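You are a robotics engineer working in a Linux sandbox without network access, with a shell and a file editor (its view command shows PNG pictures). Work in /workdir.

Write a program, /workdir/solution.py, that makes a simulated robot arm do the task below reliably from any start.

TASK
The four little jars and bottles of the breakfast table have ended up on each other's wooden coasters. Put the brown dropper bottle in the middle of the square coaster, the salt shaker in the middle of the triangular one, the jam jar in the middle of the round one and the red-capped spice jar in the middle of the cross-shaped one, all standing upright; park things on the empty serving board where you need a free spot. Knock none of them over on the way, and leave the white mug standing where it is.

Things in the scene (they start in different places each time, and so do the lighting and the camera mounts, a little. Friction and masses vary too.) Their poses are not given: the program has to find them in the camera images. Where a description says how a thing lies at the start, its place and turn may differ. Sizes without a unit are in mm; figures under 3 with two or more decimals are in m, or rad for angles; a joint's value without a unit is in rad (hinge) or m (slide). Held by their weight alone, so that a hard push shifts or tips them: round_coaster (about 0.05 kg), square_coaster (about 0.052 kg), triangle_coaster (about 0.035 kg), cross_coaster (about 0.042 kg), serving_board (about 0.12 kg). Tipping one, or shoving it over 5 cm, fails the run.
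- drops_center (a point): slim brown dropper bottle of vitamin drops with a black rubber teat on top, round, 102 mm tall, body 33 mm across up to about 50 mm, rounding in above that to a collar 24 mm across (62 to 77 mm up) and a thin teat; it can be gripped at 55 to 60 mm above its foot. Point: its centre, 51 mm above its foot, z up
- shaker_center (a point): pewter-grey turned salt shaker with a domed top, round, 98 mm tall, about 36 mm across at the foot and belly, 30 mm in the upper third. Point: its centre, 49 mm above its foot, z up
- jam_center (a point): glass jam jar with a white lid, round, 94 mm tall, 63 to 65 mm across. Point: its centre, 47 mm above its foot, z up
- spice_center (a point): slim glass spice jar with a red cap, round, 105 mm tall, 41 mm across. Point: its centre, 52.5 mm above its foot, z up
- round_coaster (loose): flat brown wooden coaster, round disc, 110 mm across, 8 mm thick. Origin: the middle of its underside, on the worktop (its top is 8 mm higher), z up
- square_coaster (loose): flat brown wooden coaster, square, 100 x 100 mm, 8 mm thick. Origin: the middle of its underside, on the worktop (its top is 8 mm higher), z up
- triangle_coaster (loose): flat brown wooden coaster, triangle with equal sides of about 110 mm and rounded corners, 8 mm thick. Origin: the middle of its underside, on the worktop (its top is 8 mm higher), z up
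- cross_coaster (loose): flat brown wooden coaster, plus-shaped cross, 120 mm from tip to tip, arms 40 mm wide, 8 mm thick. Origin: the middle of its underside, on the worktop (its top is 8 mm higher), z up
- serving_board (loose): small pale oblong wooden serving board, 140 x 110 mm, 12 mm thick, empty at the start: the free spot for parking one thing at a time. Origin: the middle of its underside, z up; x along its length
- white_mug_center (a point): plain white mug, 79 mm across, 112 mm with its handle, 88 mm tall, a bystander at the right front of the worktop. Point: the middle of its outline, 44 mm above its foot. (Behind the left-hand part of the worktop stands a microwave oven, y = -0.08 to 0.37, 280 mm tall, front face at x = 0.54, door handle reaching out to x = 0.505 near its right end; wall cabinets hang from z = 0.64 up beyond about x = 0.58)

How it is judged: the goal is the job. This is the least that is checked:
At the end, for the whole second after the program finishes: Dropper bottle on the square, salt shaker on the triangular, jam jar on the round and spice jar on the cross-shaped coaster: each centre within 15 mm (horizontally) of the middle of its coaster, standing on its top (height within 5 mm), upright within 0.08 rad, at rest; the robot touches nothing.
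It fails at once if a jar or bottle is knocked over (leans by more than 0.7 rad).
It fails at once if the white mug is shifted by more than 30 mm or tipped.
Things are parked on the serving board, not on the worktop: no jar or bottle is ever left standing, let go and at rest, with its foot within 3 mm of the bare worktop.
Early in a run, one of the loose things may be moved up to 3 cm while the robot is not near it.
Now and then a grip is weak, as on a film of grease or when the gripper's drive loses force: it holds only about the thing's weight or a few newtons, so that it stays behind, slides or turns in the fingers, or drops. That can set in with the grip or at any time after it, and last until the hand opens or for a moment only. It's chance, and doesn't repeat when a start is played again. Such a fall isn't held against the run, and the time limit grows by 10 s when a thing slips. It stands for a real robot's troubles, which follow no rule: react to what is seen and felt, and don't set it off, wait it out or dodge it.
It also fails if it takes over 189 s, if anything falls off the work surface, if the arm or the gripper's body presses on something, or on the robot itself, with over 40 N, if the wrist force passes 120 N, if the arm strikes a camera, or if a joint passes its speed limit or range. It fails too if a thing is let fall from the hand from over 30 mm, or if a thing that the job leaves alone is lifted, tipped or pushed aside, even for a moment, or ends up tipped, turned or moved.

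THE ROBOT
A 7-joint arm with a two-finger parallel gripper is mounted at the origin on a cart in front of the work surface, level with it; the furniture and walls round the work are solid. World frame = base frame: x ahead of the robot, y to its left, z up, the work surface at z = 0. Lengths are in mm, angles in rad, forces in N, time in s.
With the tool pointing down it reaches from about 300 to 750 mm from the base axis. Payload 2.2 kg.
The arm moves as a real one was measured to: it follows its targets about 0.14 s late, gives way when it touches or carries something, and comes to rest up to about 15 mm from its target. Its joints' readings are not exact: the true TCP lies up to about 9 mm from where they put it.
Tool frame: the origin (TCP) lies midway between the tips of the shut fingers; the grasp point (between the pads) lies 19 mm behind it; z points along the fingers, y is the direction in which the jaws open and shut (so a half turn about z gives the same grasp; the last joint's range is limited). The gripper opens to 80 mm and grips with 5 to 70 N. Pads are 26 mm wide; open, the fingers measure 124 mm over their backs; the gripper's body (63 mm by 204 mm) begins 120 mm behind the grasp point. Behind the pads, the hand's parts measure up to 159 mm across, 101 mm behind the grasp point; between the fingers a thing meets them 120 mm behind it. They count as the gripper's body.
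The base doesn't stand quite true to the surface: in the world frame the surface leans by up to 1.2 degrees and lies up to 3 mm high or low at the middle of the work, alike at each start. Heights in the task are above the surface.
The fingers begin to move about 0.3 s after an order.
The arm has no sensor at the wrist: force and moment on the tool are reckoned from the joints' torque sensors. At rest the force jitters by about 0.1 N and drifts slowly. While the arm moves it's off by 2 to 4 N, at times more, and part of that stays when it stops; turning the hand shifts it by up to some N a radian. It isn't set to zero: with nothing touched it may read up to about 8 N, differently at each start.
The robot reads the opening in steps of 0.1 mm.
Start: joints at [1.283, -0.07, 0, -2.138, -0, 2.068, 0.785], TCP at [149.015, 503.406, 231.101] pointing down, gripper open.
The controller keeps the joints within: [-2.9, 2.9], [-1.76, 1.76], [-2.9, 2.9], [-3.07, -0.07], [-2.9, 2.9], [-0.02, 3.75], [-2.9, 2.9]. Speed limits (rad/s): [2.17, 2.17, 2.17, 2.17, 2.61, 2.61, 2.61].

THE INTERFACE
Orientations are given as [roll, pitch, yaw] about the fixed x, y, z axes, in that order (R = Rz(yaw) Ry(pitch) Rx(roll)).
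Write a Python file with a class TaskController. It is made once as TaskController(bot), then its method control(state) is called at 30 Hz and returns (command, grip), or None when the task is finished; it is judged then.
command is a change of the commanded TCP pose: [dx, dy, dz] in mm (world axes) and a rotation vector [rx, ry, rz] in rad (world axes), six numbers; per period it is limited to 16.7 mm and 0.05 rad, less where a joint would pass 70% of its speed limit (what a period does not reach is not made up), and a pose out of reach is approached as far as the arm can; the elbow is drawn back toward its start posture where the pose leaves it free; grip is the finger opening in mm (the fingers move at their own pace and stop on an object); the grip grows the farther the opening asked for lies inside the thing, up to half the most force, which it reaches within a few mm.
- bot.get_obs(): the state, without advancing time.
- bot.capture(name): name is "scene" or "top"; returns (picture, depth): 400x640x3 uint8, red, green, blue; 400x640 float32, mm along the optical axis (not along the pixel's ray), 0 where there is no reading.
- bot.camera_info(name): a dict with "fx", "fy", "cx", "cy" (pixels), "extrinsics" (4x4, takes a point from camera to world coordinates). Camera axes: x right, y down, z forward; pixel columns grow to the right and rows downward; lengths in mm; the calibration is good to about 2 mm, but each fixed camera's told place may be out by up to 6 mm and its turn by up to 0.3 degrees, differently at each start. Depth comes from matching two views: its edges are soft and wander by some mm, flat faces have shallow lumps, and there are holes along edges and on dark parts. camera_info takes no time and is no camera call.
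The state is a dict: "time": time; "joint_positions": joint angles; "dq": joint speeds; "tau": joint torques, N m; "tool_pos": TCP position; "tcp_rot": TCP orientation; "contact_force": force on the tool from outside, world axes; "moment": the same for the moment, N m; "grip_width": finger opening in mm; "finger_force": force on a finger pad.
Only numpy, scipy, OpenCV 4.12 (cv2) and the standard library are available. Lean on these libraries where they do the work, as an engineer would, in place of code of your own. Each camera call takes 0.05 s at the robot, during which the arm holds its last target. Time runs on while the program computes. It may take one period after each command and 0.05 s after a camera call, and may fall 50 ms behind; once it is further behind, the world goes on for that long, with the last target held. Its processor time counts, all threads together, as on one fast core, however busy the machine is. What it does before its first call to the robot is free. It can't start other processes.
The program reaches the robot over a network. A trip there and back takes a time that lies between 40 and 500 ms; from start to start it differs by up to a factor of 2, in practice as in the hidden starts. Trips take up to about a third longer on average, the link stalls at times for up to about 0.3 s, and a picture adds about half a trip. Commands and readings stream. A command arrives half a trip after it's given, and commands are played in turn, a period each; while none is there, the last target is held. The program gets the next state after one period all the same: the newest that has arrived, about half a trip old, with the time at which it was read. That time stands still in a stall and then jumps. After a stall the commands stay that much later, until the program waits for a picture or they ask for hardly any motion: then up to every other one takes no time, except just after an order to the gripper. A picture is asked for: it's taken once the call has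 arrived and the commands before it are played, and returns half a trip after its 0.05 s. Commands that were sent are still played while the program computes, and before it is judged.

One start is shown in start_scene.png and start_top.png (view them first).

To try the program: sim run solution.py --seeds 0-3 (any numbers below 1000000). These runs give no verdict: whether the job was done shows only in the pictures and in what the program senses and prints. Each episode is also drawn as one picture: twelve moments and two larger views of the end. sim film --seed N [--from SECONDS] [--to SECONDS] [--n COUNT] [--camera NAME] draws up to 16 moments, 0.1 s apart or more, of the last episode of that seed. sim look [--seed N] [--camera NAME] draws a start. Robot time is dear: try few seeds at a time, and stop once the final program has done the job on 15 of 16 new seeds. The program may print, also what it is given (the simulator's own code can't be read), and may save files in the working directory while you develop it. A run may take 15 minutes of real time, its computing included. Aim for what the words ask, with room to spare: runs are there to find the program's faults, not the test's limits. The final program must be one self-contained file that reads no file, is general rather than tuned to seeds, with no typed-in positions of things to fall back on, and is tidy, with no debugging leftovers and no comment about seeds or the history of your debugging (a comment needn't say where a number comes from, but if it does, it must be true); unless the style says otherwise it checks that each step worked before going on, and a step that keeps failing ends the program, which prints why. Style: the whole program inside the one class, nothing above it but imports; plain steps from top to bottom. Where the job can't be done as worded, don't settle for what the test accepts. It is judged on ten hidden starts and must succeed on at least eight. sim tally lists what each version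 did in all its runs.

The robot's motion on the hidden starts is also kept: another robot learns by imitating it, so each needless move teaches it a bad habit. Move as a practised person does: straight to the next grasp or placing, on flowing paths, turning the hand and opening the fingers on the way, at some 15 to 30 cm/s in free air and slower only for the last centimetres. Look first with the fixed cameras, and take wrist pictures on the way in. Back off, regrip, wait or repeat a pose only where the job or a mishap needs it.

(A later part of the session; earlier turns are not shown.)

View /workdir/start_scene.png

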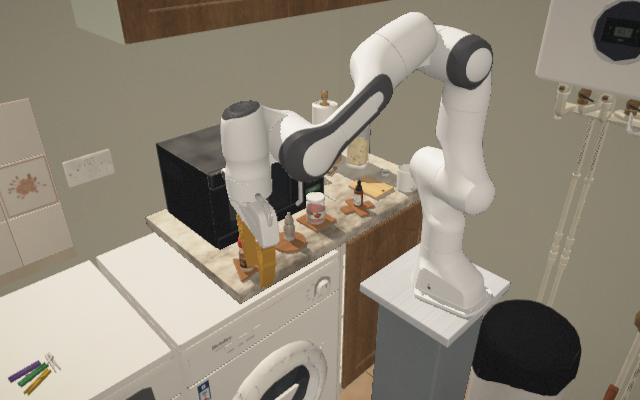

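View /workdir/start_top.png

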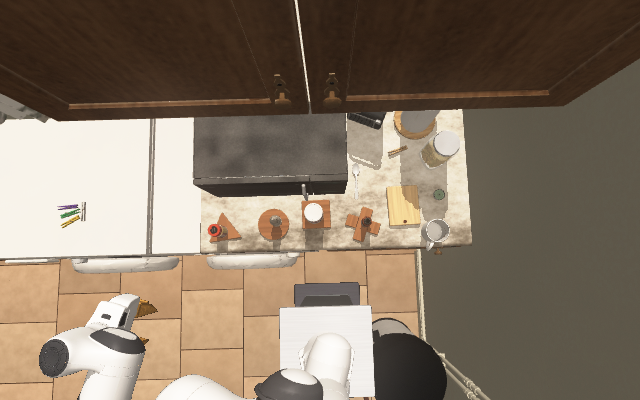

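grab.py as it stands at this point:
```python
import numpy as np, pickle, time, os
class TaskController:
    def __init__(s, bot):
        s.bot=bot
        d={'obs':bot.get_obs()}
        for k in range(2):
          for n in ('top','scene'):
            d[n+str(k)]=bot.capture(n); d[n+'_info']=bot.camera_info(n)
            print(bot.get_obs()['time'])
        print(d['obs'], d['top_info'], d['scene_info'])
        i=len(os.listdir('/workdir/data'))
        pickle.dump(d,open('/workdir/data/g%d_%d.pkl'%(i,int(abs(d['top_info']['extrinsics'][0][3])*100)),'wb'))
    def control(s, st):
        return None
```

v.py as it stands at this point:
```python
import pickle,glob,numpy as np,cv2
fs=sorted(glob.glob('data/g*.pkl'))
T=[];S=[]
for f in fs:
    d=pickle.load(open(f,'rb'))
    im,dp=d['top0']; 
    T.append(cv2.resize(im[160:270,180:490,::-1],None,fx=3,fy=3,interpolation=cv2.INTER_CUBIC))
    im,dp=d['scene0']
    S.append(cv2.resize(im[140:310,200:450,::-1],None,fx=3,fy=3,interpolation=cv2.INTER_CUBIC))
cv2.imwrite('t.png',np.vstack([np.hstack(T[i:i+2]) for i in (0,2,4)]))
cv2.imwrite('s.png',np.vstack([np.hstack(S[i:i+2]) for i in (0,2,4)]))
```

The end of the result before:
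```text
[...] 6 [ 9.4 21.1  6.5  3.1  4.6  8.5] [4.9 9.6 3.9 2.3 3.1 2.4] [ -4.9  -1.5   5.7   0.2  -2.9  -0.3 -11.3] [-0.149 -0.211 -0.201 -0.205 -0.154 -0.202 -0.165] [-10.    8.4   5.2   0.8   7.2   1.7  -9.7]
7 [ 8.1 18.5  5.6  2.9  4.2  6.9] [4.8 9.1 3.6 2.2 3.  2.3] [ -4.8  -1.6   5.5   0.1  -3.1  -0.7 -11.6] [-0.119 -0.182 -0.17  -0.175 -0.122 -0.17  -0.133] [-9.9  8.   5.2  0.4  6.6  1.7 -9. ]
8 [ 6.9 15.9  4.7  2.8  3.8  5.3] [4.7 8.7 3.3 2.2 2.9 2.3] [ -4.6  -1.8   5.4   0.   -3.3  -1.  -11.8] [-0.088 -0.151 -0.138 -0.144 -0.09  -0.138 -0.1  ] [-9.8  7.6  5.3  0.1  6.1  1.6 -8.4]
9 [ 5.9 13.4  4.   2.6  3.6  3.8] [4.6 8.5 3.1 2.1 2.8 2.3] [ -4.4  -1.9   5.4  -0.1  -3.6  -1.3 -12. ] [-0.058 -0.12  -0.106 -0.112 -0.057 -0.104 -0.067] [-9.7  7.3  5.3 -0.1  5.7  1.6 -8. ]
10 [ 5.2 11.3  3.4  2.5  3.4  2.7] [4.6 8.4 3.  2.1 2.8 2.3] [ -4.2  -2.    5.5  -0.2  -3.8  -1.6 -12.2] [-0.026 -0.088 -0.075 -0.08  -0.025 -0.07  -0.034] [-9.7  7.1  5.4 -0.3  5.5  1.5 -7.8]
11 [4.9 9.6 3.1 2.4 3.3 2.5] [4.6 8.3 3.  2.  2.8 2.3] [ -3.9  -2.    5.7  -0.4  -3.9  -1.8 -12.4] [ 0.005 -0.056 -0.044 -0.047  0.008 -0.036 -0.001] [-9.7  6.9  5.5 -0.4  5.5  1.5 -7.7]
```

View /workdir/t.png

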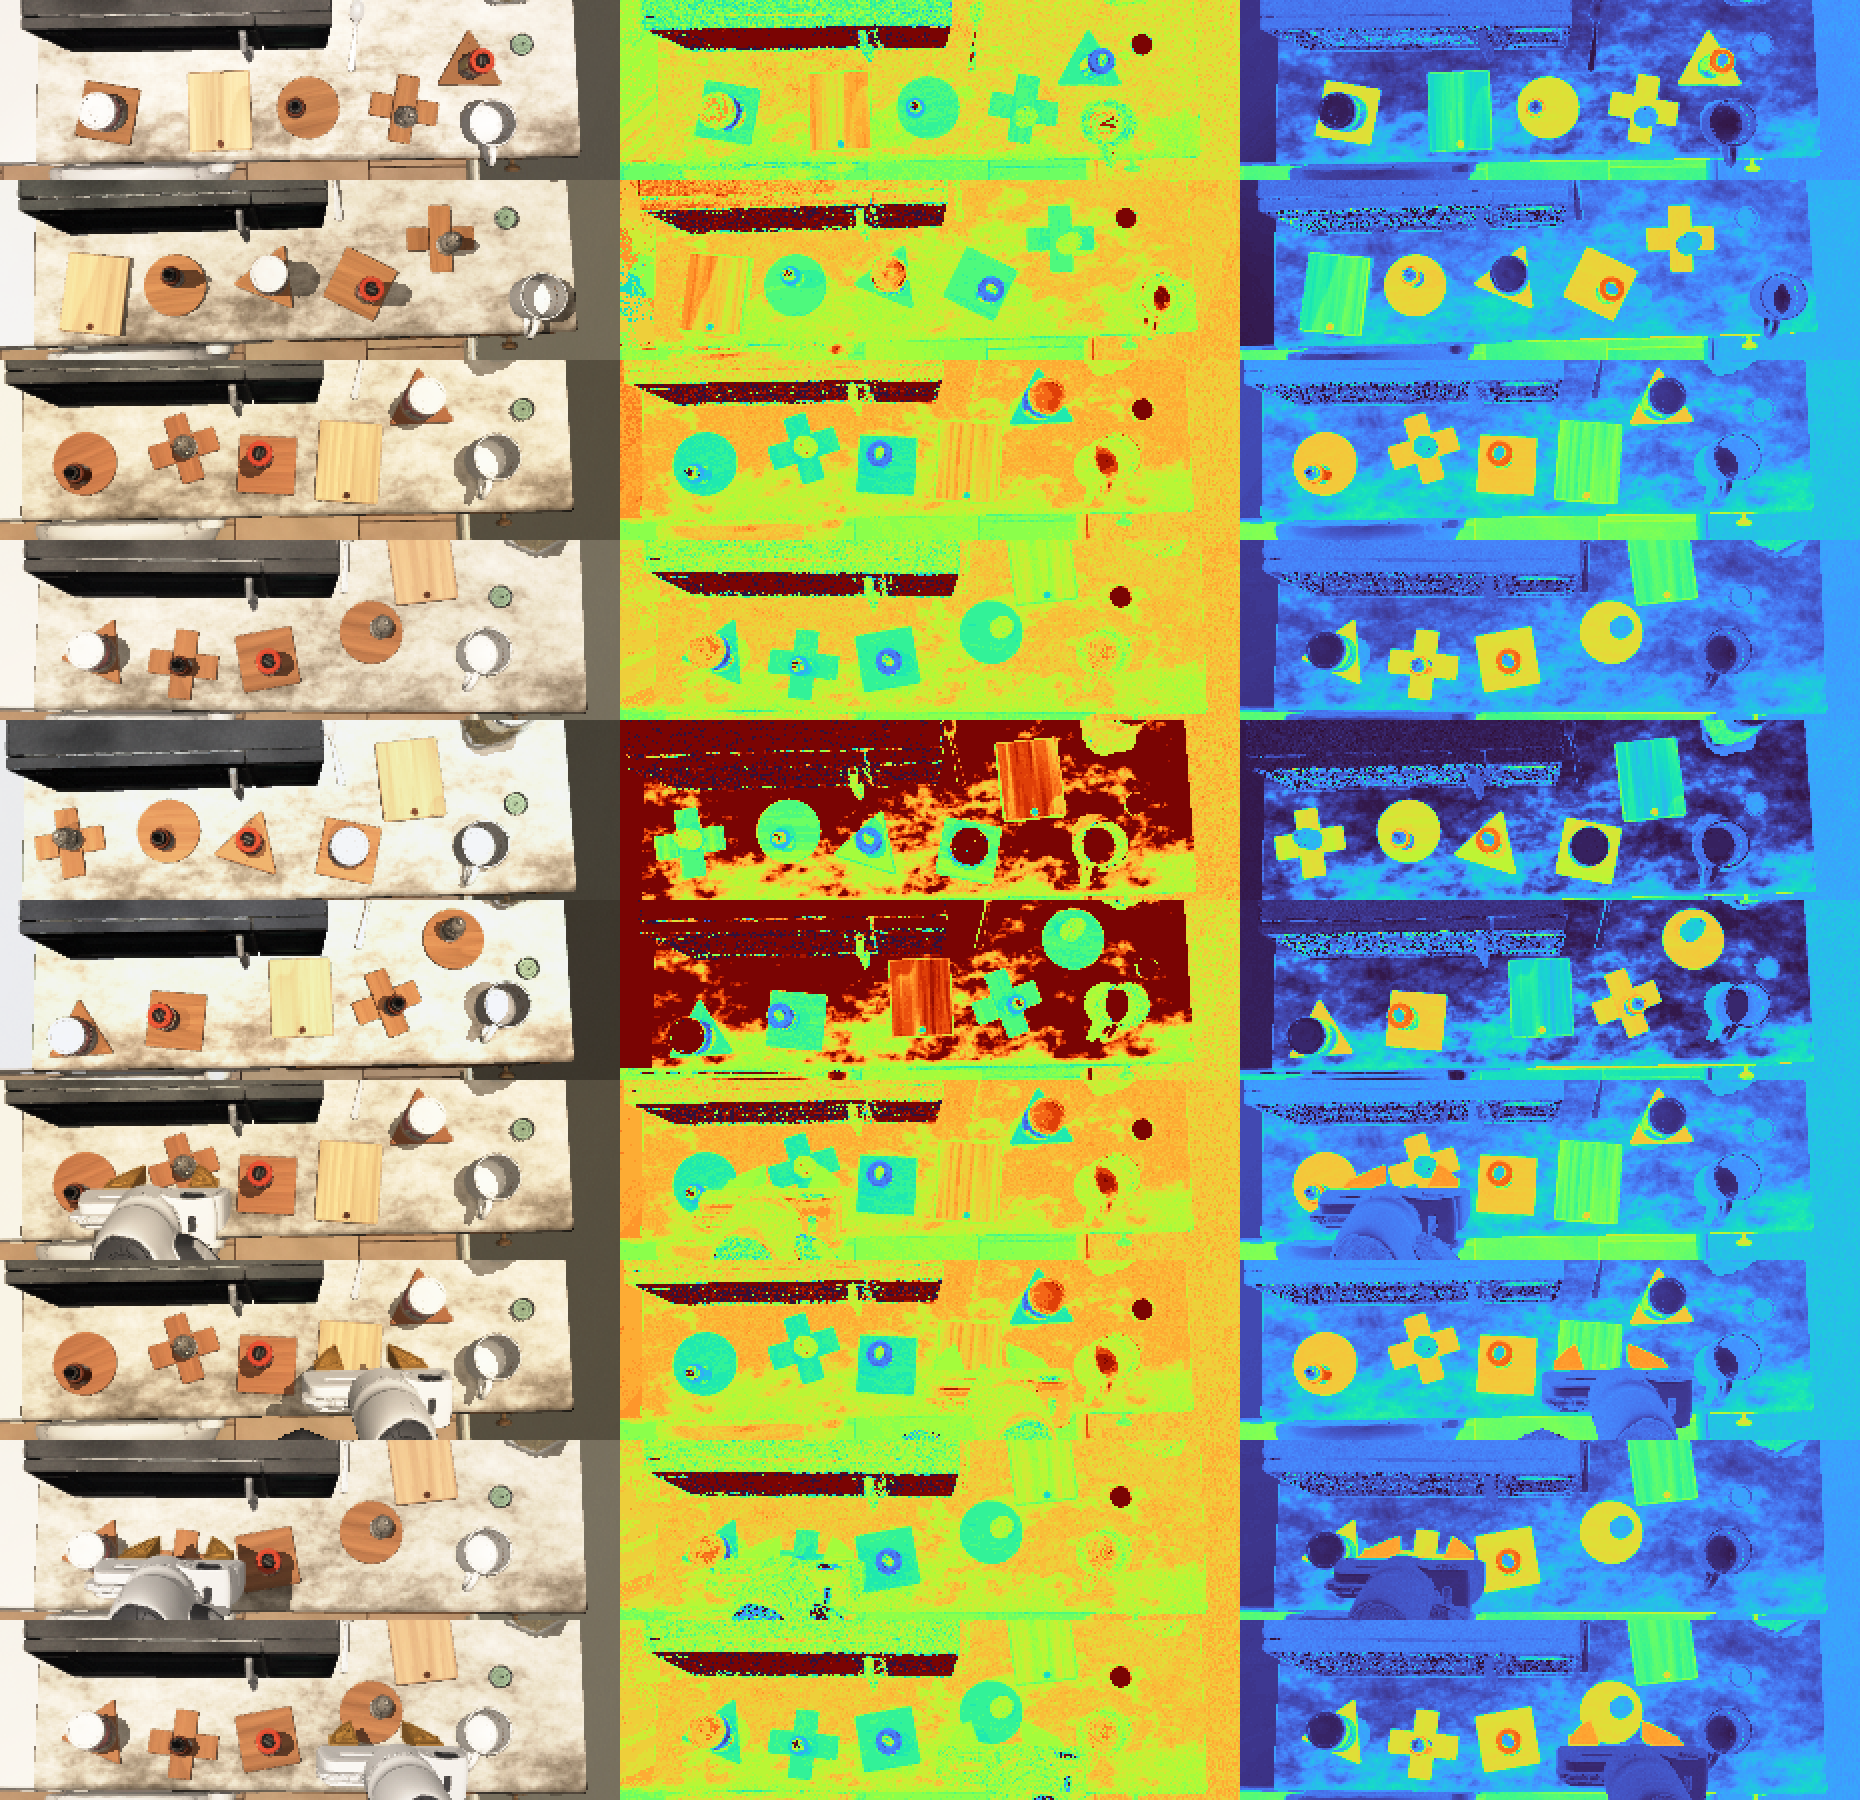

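```bash
cd /workdir; cat > a2.py <<'E'
import pickle,glob,numpy as np,cv2
from scipy.spatial.transform import Rotation as Ro
from scipy.optimize import minimize
def cloud(dp,ci,E):
    v,u=np.mgrid[:400,:640]
    P=np.stack([(u-ci['cx'])/ci['fx']*dp,(v-ci['cy'])/ci['fy']*dp,dp],-1)
    return P@E[:3,:3].T+E[:3,3]
def level(im,dp,ci):
    E=np.array(ci['extrinsics']);P=cloud(dp,ci,E);z=P[...,2];S=cv2.cvtColor(im,cv2.COLOR_RGB2HSV)[...,1]
    m=(dp>0)&(P[...,0]>370)&(P[...,0]<680)&(abs(P[...,1])<380)&(abs(z)<25)&(S<80)
    A=np.c_[P[m][:,0]-450,P[m][:,1],np.ones(m.sum())]; b=z[m]; w=np.ones(len(b),bool)
    for i in range(6):
        c=np.linalg.lstsq(A[w],b[w],rcond=None)[0]; r=b-A@c; w=abs(r)<5
    return c
def proj(p,ci):
    E=np.array(ci['extrinsics']);q=(p-E[:3,3])@E[:3,:3];return np.stack([q[...,0]/q[...,2]*ci['fx']+ci['cx'],q[...,1]/q[...,2]*ci['fy']+ci['cy']],-1)
def amber(im):
    h=cv2.cvtColor(im,cv2.COLOR_RGB2HSV).astype(float)
    return np.clip((h[...,1]-140)/40,0,1)*np.clip((h[...,0]-14)/2,0,1)*(h[...,0]<28)*(h[...,2]>40)
def fingers(st,prm):
    R=Ro.from_euler('xyz',st['tcp_rot']).as_matrix();o=[]
    for s in(-1,1):
        o.append(np.array([[a*w,s*(st['grip_width']/2+b*t+prm[9]),z] for z,w,t in((prm[0],prm[1],prm[2]),(-38,prm[3],prm[4]),(-70,prm[5],prm[6]),(-118,prm[7],prm[8])) for a in(-1,1) for b in(0,1)])@R.T+st['tool_pos'])
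    return o
K=6
def rend(polys,o,n):
    m=np.zeros((n*K,n*K),np.uint8)
    for p in polys: cv2.fillConvexPoly(m,cv2.convexHull(np.round(((p-o+.5)*K-.5)*16).astype(np.int32)),255,shift=4)
    return cv2.resize(m,(n,n),interpolation=cv2.INTER_AREA)/255
D=[]
for f in sorted(glob.glob('data/e1*')):
    d=pickle.load(open(f,'rb'))
    for n in('top','scene'): print(n,level(*d['pics'][0][n],d['info'][n]).round(4))
    for p in d['pics']:
        for n in('top','scene'):
            ci=d['info'][n];st=p['st2'];o=proj(st['tool_pos'],ci).round().astype(int)-40
            im=p[n][0][o[1]:o[1]+80,o[0]:o[0]+80];dp=p[n][1][o[1]:o[1]+80,o[0]:o[0]+80]
            R=Ro.from_euler('xyz',st['tcp_rot']).as_matrix()
            body=np.array([[a*36,b*108,z] for a in(-1,1) for b in(-1,1) for z in(-125,-330)])@R.T+st['tool_pos']
            w=1-rend([proj(body,ci)],o,80)
            D.append(dict(f=f,n=n,ci=ci,st=st,o=o,im=im,a=amber(im),w=w,s=np.zeros(2),P=cloud(p[n][1],ci,np.array(ci['extrinsics']))[o[1]:o[1]+80,o[0]:o[0]+80],dp=dp))
def cost(e,prm,s): return (e['w']*(rend([proj(f,e['ci'])+s for f in fingers(e['st'],prm)],e['o'],80)-e['a'])**2).sum()
prm=np.array([0,13,4,13,22,13,32,13,40,0.])
for it in range(3):
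    for e in D:
        r=minimize(lambda s:cost(e,prm,s),e['s'],method='Nelder-Mead',options=dict(initial_simplex=e['s']+np.array([[0,0],[2,0],[0,2]]),xatol=.05,fatol=.1));e['s']=r.x;e['c']=r.fun
    if it<2:
      fr=lambda x:np.r_[0,x]
      prm=fr(minimize(lambda x:sum(cost(e,fr(x),e['s']) for e in D[::1]),prm[1:],method='Powell',options=dict(xtol=.2,ftol=.01,maxiter=2)).x);print(prm.round(1))
L=[]
for e in D:
    E=np.array(e['ci']['extrinsics']);z=((e['st']['tool_pos']-E[:3,3])@E[:3,:3])[2]
    print(e['n'],e['st']['tool_pos'].round(),(e['s']*z/e['ci']['fx']).round(1),round(e['c']))
    im=cv2.resize(e['im'][...,::-1],None,fx=4,fy=4,interpolation=cv2.INTER_NEAREST)
    for f in fingers(e['st'],prm): cv2.polylines(im,[cv2.convexHull(np.round((proj(f,e['ci'])+e['s']-e['o']+.5)*4-.5).astype(np.int32))],True,(255,0,0))
    L.append(im)
cv2.imwrite('t.png',np.vstack([np.hstack(L[i:i+6]) for i in(0,6,12,26,32)]))
E
time python3 a2.py
```

View /workdir/t.png

```text
top [-0.0114 -0.01   -2.5618]
scene [-3.3000e-03 -9.3000e-03 -5.3196e+00]
top [-0.0056 -0.0132  0.7539]
scene [-0.0058 -0.0066 -3.5511]
[ 0.  12.   3.  11.8 21.9 11.9 32.  10.6 36.8  1.1]
[ 0.  11.7  2.4 11.1 21.9 11.7 32.  11.6 37.8  1.1]
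top [150. 503. 231.] [-18.4   5.3] 36
scene [150. 503. 231.] [1.4 4.6] 32
top [444. 298. 159.] [-3.1 18.4] 1
scene [444. 298. 159.] [-0.8  2.9] 24
top [454. 152. 155.] [-8.   8.5] 1
scene [454. 152. 155.] [-2.1  3.4] 20
top [453.   0. 155.] [-11.3   7. ] 0
scene [453.   0. 155.] [-3.   3.4] 21
top [454.   3. 153.] [-9.   7.4] 3
scene [454.   3. 153.] [-2.4  2.8] 21
top [ 447. -144.  159.] [-11.2   5.8] 1
scene [ 447. -144.  159.] [-3.5  2.4] 19
top [ 548. -295.  156.] [0.  6.3] 0
scene [ 548. -295.  156.] [-6.3  5. ] 16
top [ 554. -297.  256.] [0.  5.8] 0
scene [ 554. -297.  256.] [-6.1  3.8] 23
top [ 550. -298.  156.] [0.  6.3] 0
scene [ 550. -298.  156.] [-6.8  4.9] 16
top [ 453. -101.  156.] [-10.9   5.9] 1
scene [ 453. -101.  156.] [-4.   3.1] 21
top [446. 145. 160.] [-8.9  7.8] 1
scene [446. 145. 160.] [-2.5  3.7] 23
top [447. 147. 159.] [0.  6.2] 0
scene [447. 147. 159.] [-2.5  3.1] 24
top [446. 295. 159.] [-8.5  8.3] 7
scene [446. 295. 159.] [-0.6  3.2] 20
top [150. 503. 231.] [-5.5 -1.7] 44
scene [150. 503. 231.] [ 104.6 -118. ] 10
top [444. 298. 159.] [-3.6 -0.2] 2
scene [444. 298. 159.] [  7.5 -67.4] 8
top [454. 152. 155.] [-3.1 -0.9] 2
scene [454. 152. 155.] [  8.1 -72.1] 8
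top [453.   0. 155.] [-3.5 -0.8] 1
scene [453.   0. 155.] [  8.5 -76.5] 6
top [454.   3. 153.] [-3.5 -0.7] 2
scene [454.   3. 153.] [  8.5 -76.5] 8
top [ 447. -144.  159.] [-4.6 -1.7] 3
scene [ 447. -144.  159.] [  9.  -80.5] 5
top [ 548. -295.  156.] [-4.9 -2.2] 1
scene [ 548. -295.  156.] [  9.8 -88. ] 5
top [ 554. -297.  256.] [-5.9 -3.6] 1
scene [ 554. -297.  256.] [  9.6 -85.8] 13
top [ 550. -298.  156.] [0.  6.3] 1
scene [ 550. -298.  156.] [  9.8 -88.1] 5
top [ 453. -101.  155.] [-4.5 -1.6] 2
scene [ 453. -101.  155.] [  8.9 -79.5] 4
top [446. 145. 160.] [-2.9 -0.6] 2
scene [446. 145. 160.] [  8. -72.] 8
top [447. 147. 159.] [-3.9  0.2] 0
scene [447. 147. 159.] [ 22.6 -99.5] 5
top [446. 295. 159.] [-3.2 -1.1] 4
scene [446. 295. 159.] [  7.5 -67.5] 8

real	0m8.032s
user	0m7.698s
sys	0m0.680s
```

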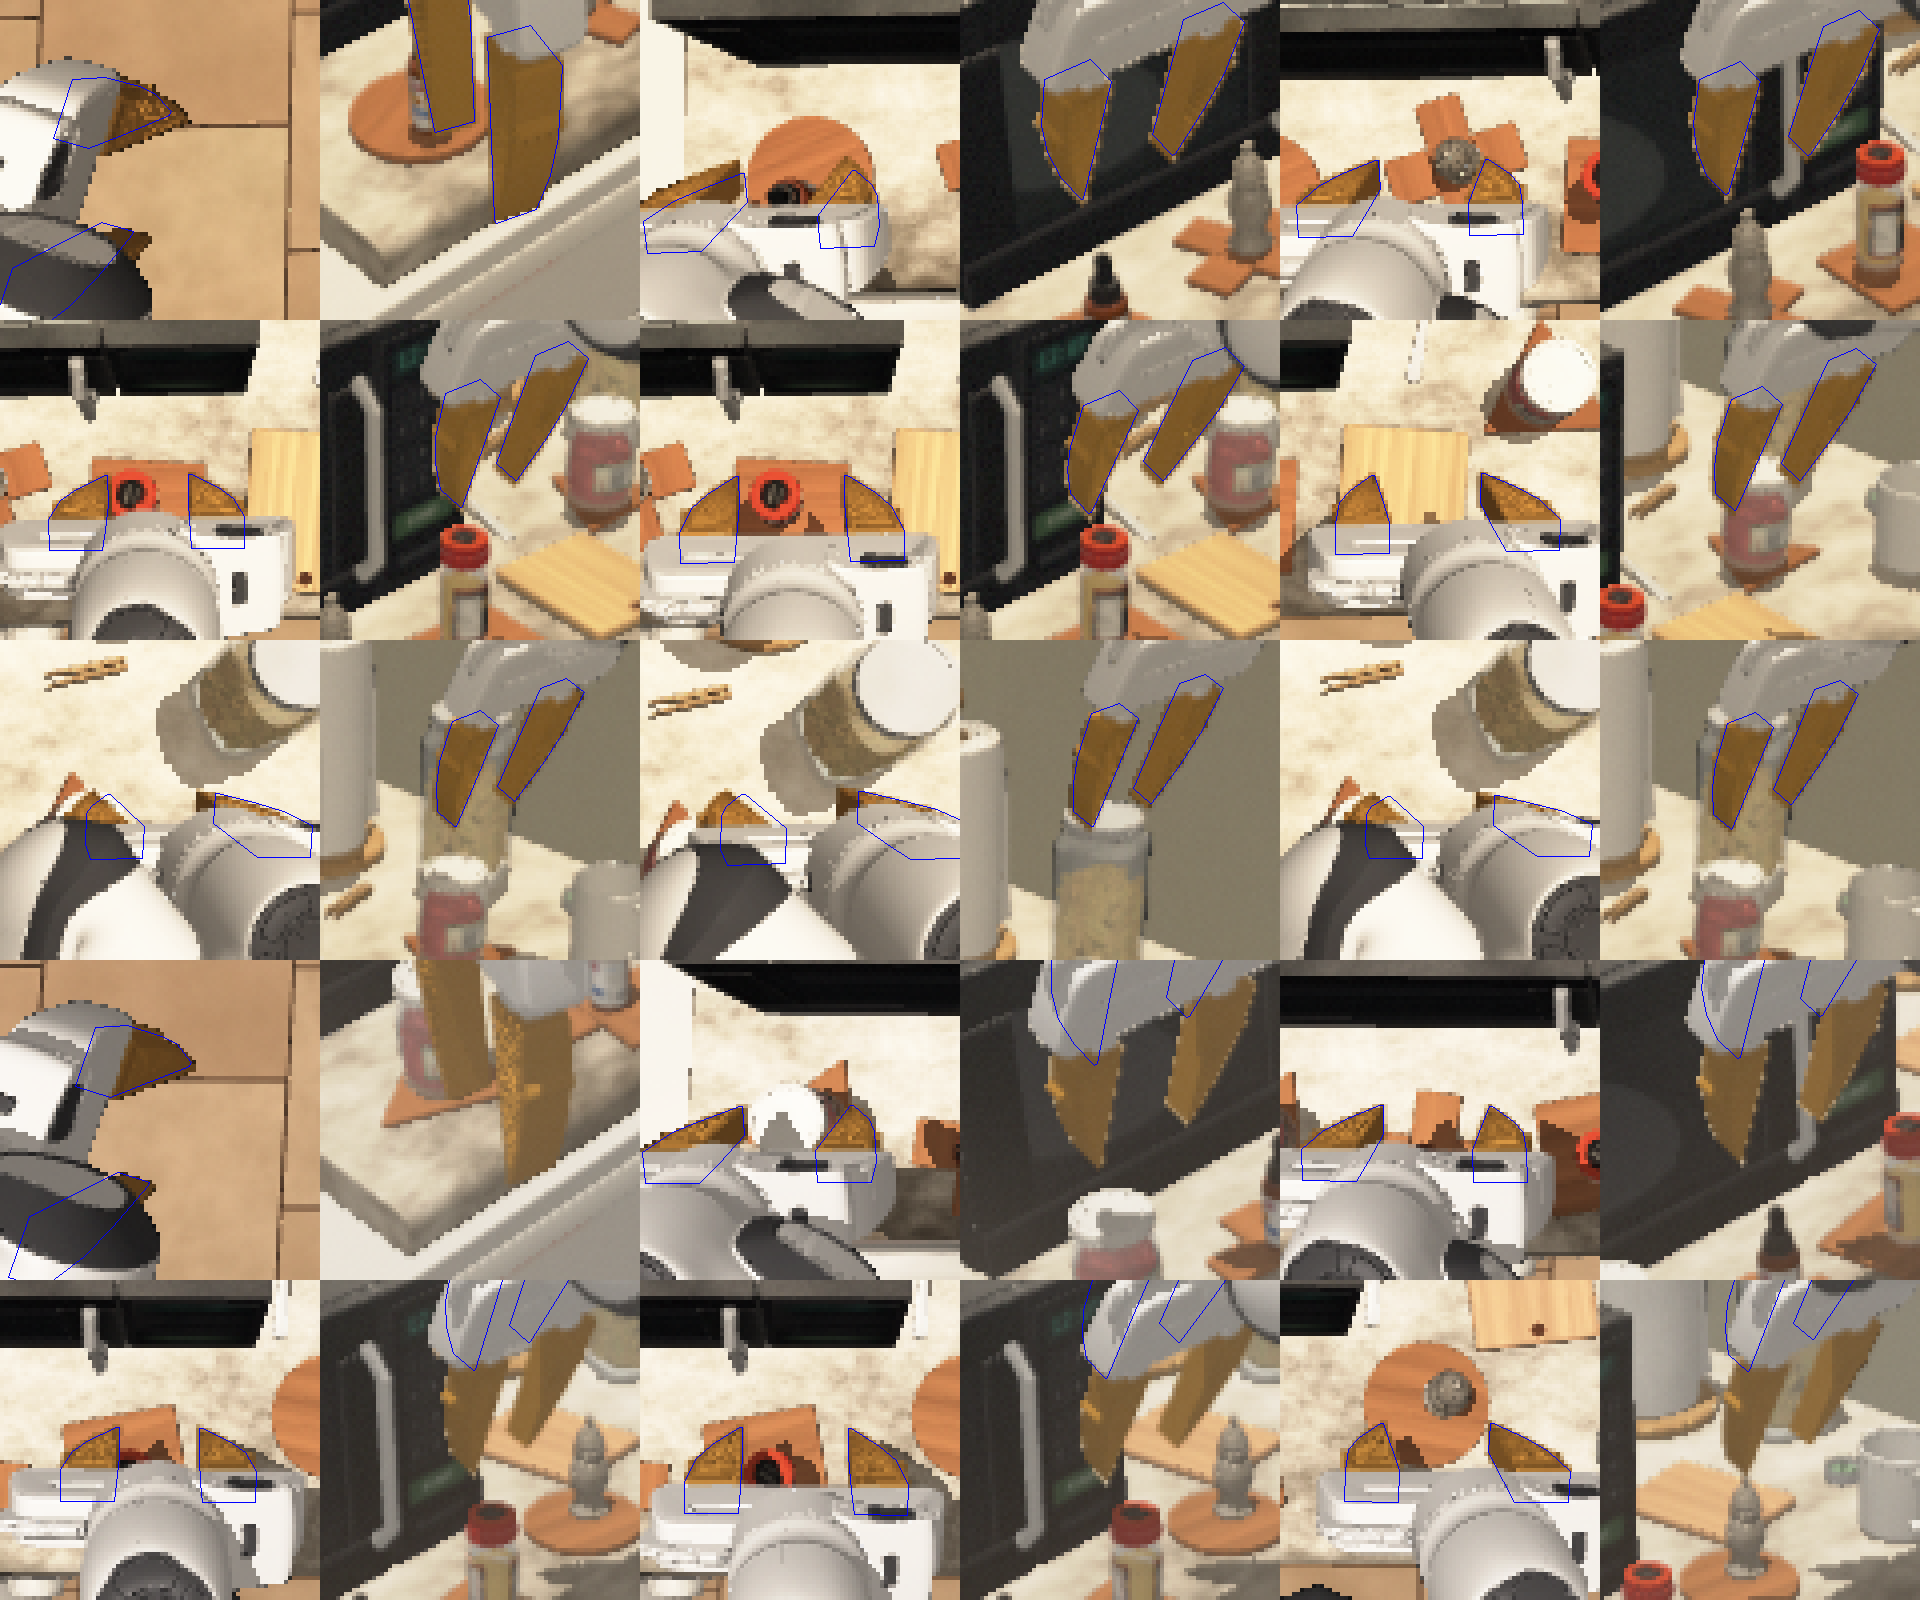

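```bash
cd /workdir; cat > grab.py <<'E'
import numpy as np, pickle
class TaskController:
    def __init__(s, bot):
        d={'obs':bot.get_obs(),'top0':bot.capture('top'),'top_info':bot.camera_info('top')}
        pickle.dump(d,open('/workdir/data/gx_%d.pkl'%(int(abs(d['top_info']['extrinsics'][0][3])*100)),'wb'))
    def control(s, st):
        return None
E
sim run grab.py --seeds 6-19 | tail -1
cat > v.py <<'E'
import pickle,glob,numpy as np,cv2
T=[cv2.resize(pickle.load(open(f,'rb'))['top0'][0][145:265,180:490,::-1],None,fx=2,fy=2,interpolation=cv2.INTER_CUBIC) for f in sorted(glob.glob('data/gx*.pkl'))]
T.append(T[0]*0)
cv2.imwrite('t.png',np.vstack([np.hstack(T[i:i+3]) for i in range(0,15,3)]))
E
python3 v.py
```

View /workdir/t.png

```text
14 run
```

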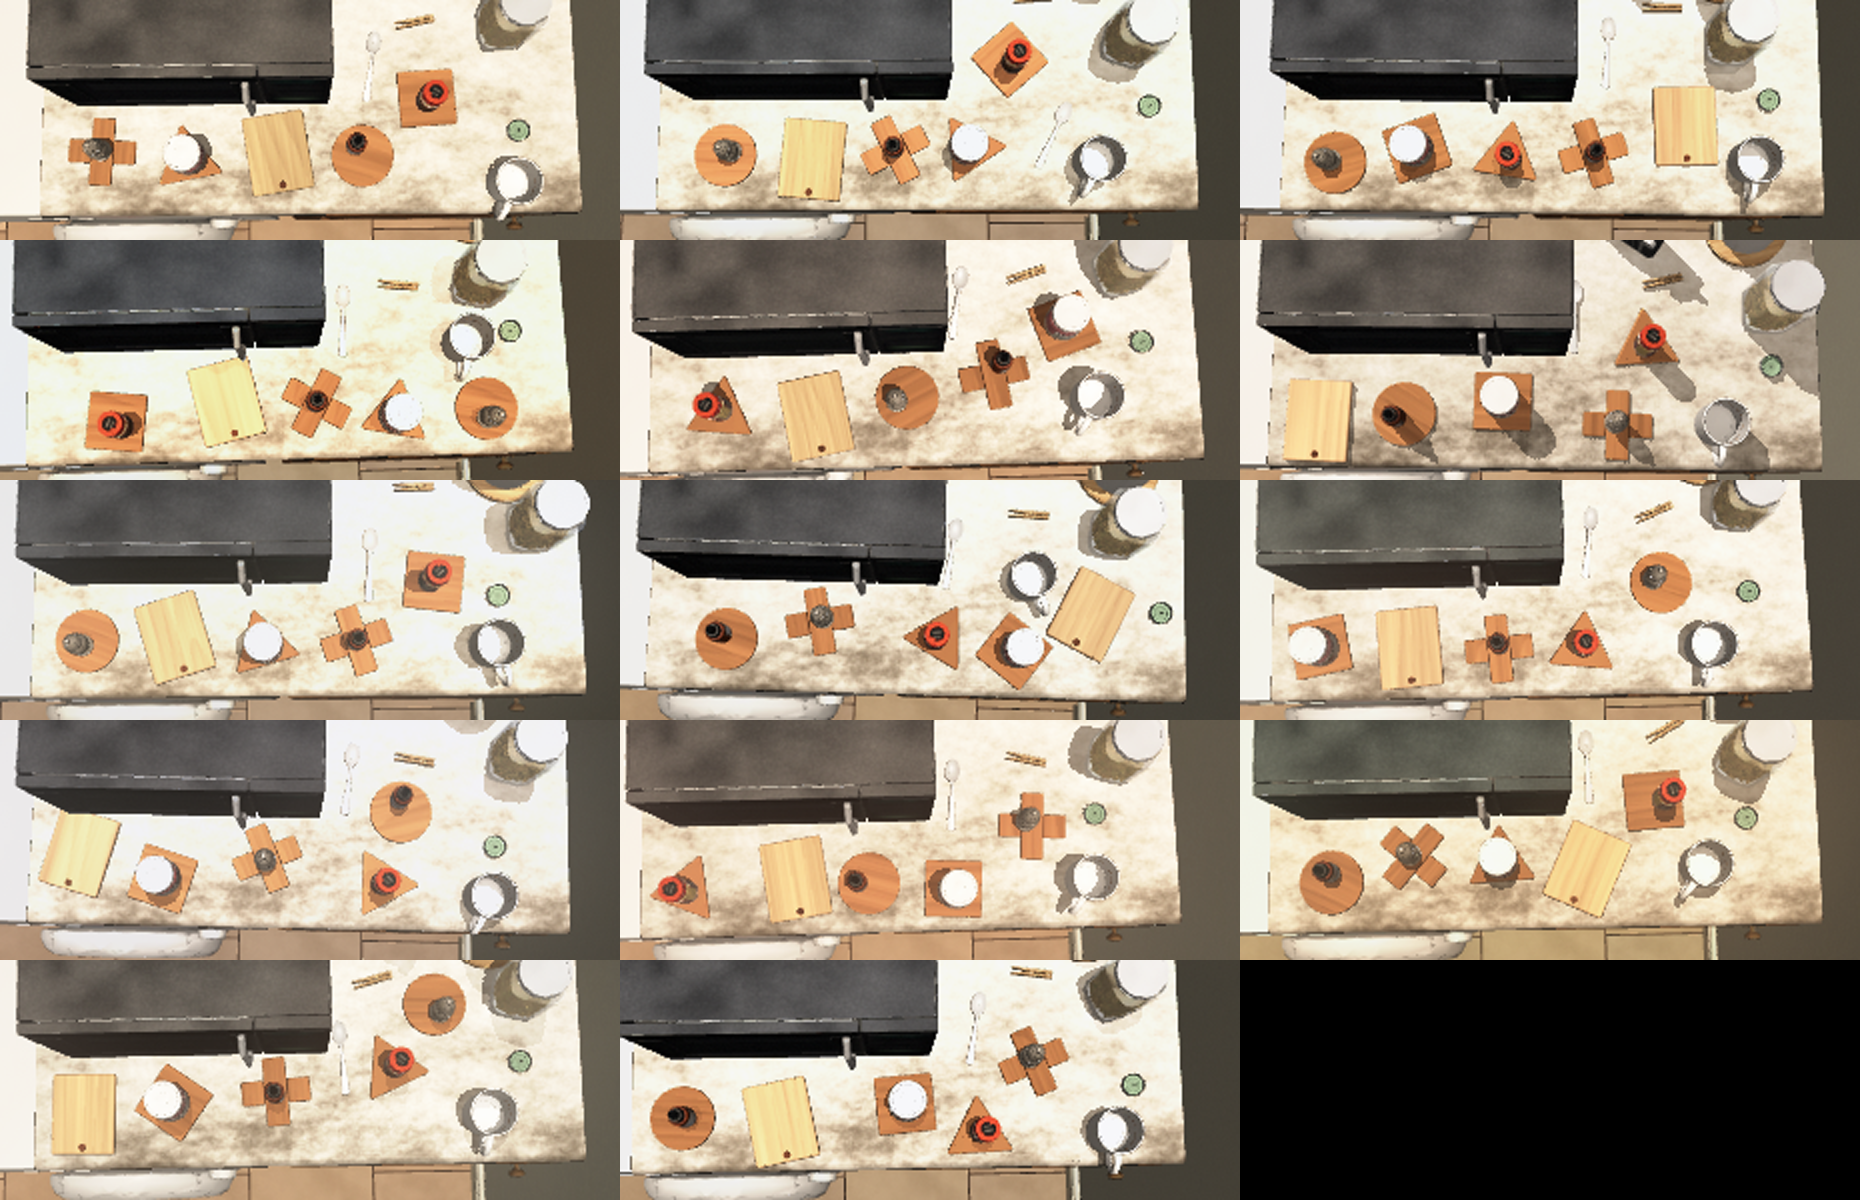

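```bash
cd /workdir; cat > v5.py <<'E'
import pickle,glob,numpy as np,cv2
fs=sorted(glob.glob('data/gx*.pkl'))
T=[]
for i in (3,5,6,11):
    im=pickle.load(open(fs[i],'rb'))['top0'][0]
    T.append(cv2.resize(im[185:250,195:465,::-1],None,fx=7,fy=7,interpolation=cv2.INTER_NEAREST))
cv2.imwrite('t.png',np.vstack(T))
for f in sorted(glob.glob('data/g*.pkl')):
    im=pickle.load(open(f,'rb'))['top0'][0][170:245,200:460];h=cv2.cvtColor(im,cv2.COLOR_RGB2HSV).reshape(-1,3)
    m=(h[:,1]>120)&(h[:,0]>6)&(h[:,0]<18)&(h[:,2]>130)
    b=(h[:,1]<60)&(h[:,2]>150)
    print(f,np.percentile(h[m],[5,50,95],axis=0).T.astype(int).tolist(),np.median(im.reshape(-1,3)[b],0))
E
python3 v5.py
```

View /workdir/t.png

```text
data/g0_37460.pkl [[12, 12, 13], [147, 151, 154], [165, 200, 214]] [245. 236. 220.]
data/g1_35942.pkl [[12, 13, 13], [141, 157, 160], [174, 208, 223]] [237. 226. 198.]
data/g2_37277.pkl [[11, 11, 12], [145, 163, 165], [174, 210, 222]] [244. 233. 203.]
data/g3_37305.pkl [[12, 12, 13], [149, 153, 156], [179, 205, 221]] [240. 230. 207.]
data/g4_37491.pkl [[12, 13, 16], [137, 148, 158], [167, 234, 240]] [243. 245. 231.]
data/g5_34973.pkl [[12, 13, 13], [152, 160, 164], [171, 219, 234]] [243. 245. 230.]
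data/gx_34419.pkl [[12, 13, 14], [140, 155, 158], [181, 215, 229]] [246. 236. 214.]
data/gx_34721.pkl [[11, 14, 15], [140, 148, 161], [147, 237, 241]] [243. 239. 220.]
data/gx_34729.pkl [[12, 13, 14], [144, 158, 162], [159, 211, 228]] [243. 236. 216.]
data/gx_34849.pkl [[11, 12, 14], [147, 161, 166], [154, 225, 238]] [242. 245. 225.]
data/gx_34910.pkl [[12, 12, 13], [142, 157, 160], [168, 199, 213]] [247. 237. 217.]
data/gx_35027.pkl [[12, 13, 13], [129, 157, 159], [159, 195, 216]] [232. 218. 194.]
data/gx_35285.pkl [[12, 13, 15], [127, 136, 142], [163, 232, 239]] [242. 242. 229.]
data/gx_35436.pkl [[12, 12, 13], [150, 154, 157], [170, 203, 221]] [245. 236. 220.]
data/gx_35475.pkl [[12, 13, 13], [136, 150, 158], [181, 222, 230]] [247. 237. 218.]
data/gx_35752.pkl [[12, 14, 15], [123, 130, 137], [166, 232, 240]] [242. 240. 227.]
data/gx_36239.pkl [[11, 12, 13], [128, 147, 150], [142, 222, 232]] [245. 234. 211.]
data/gx_36998.pkl [[12, 12, 13], [131, 150, 154], [168, 203, 216]] [247. 234. 204.]
data/gx_37322.pkl [[12, 13, 13], [131, 144, 147], [160, 208, 223]] [241. 232. 212.]
data/gx_37404.pkl [[12, 12, 13], [151, 156, 159], [166, 202, 218]] [246. 240. 224.]
```

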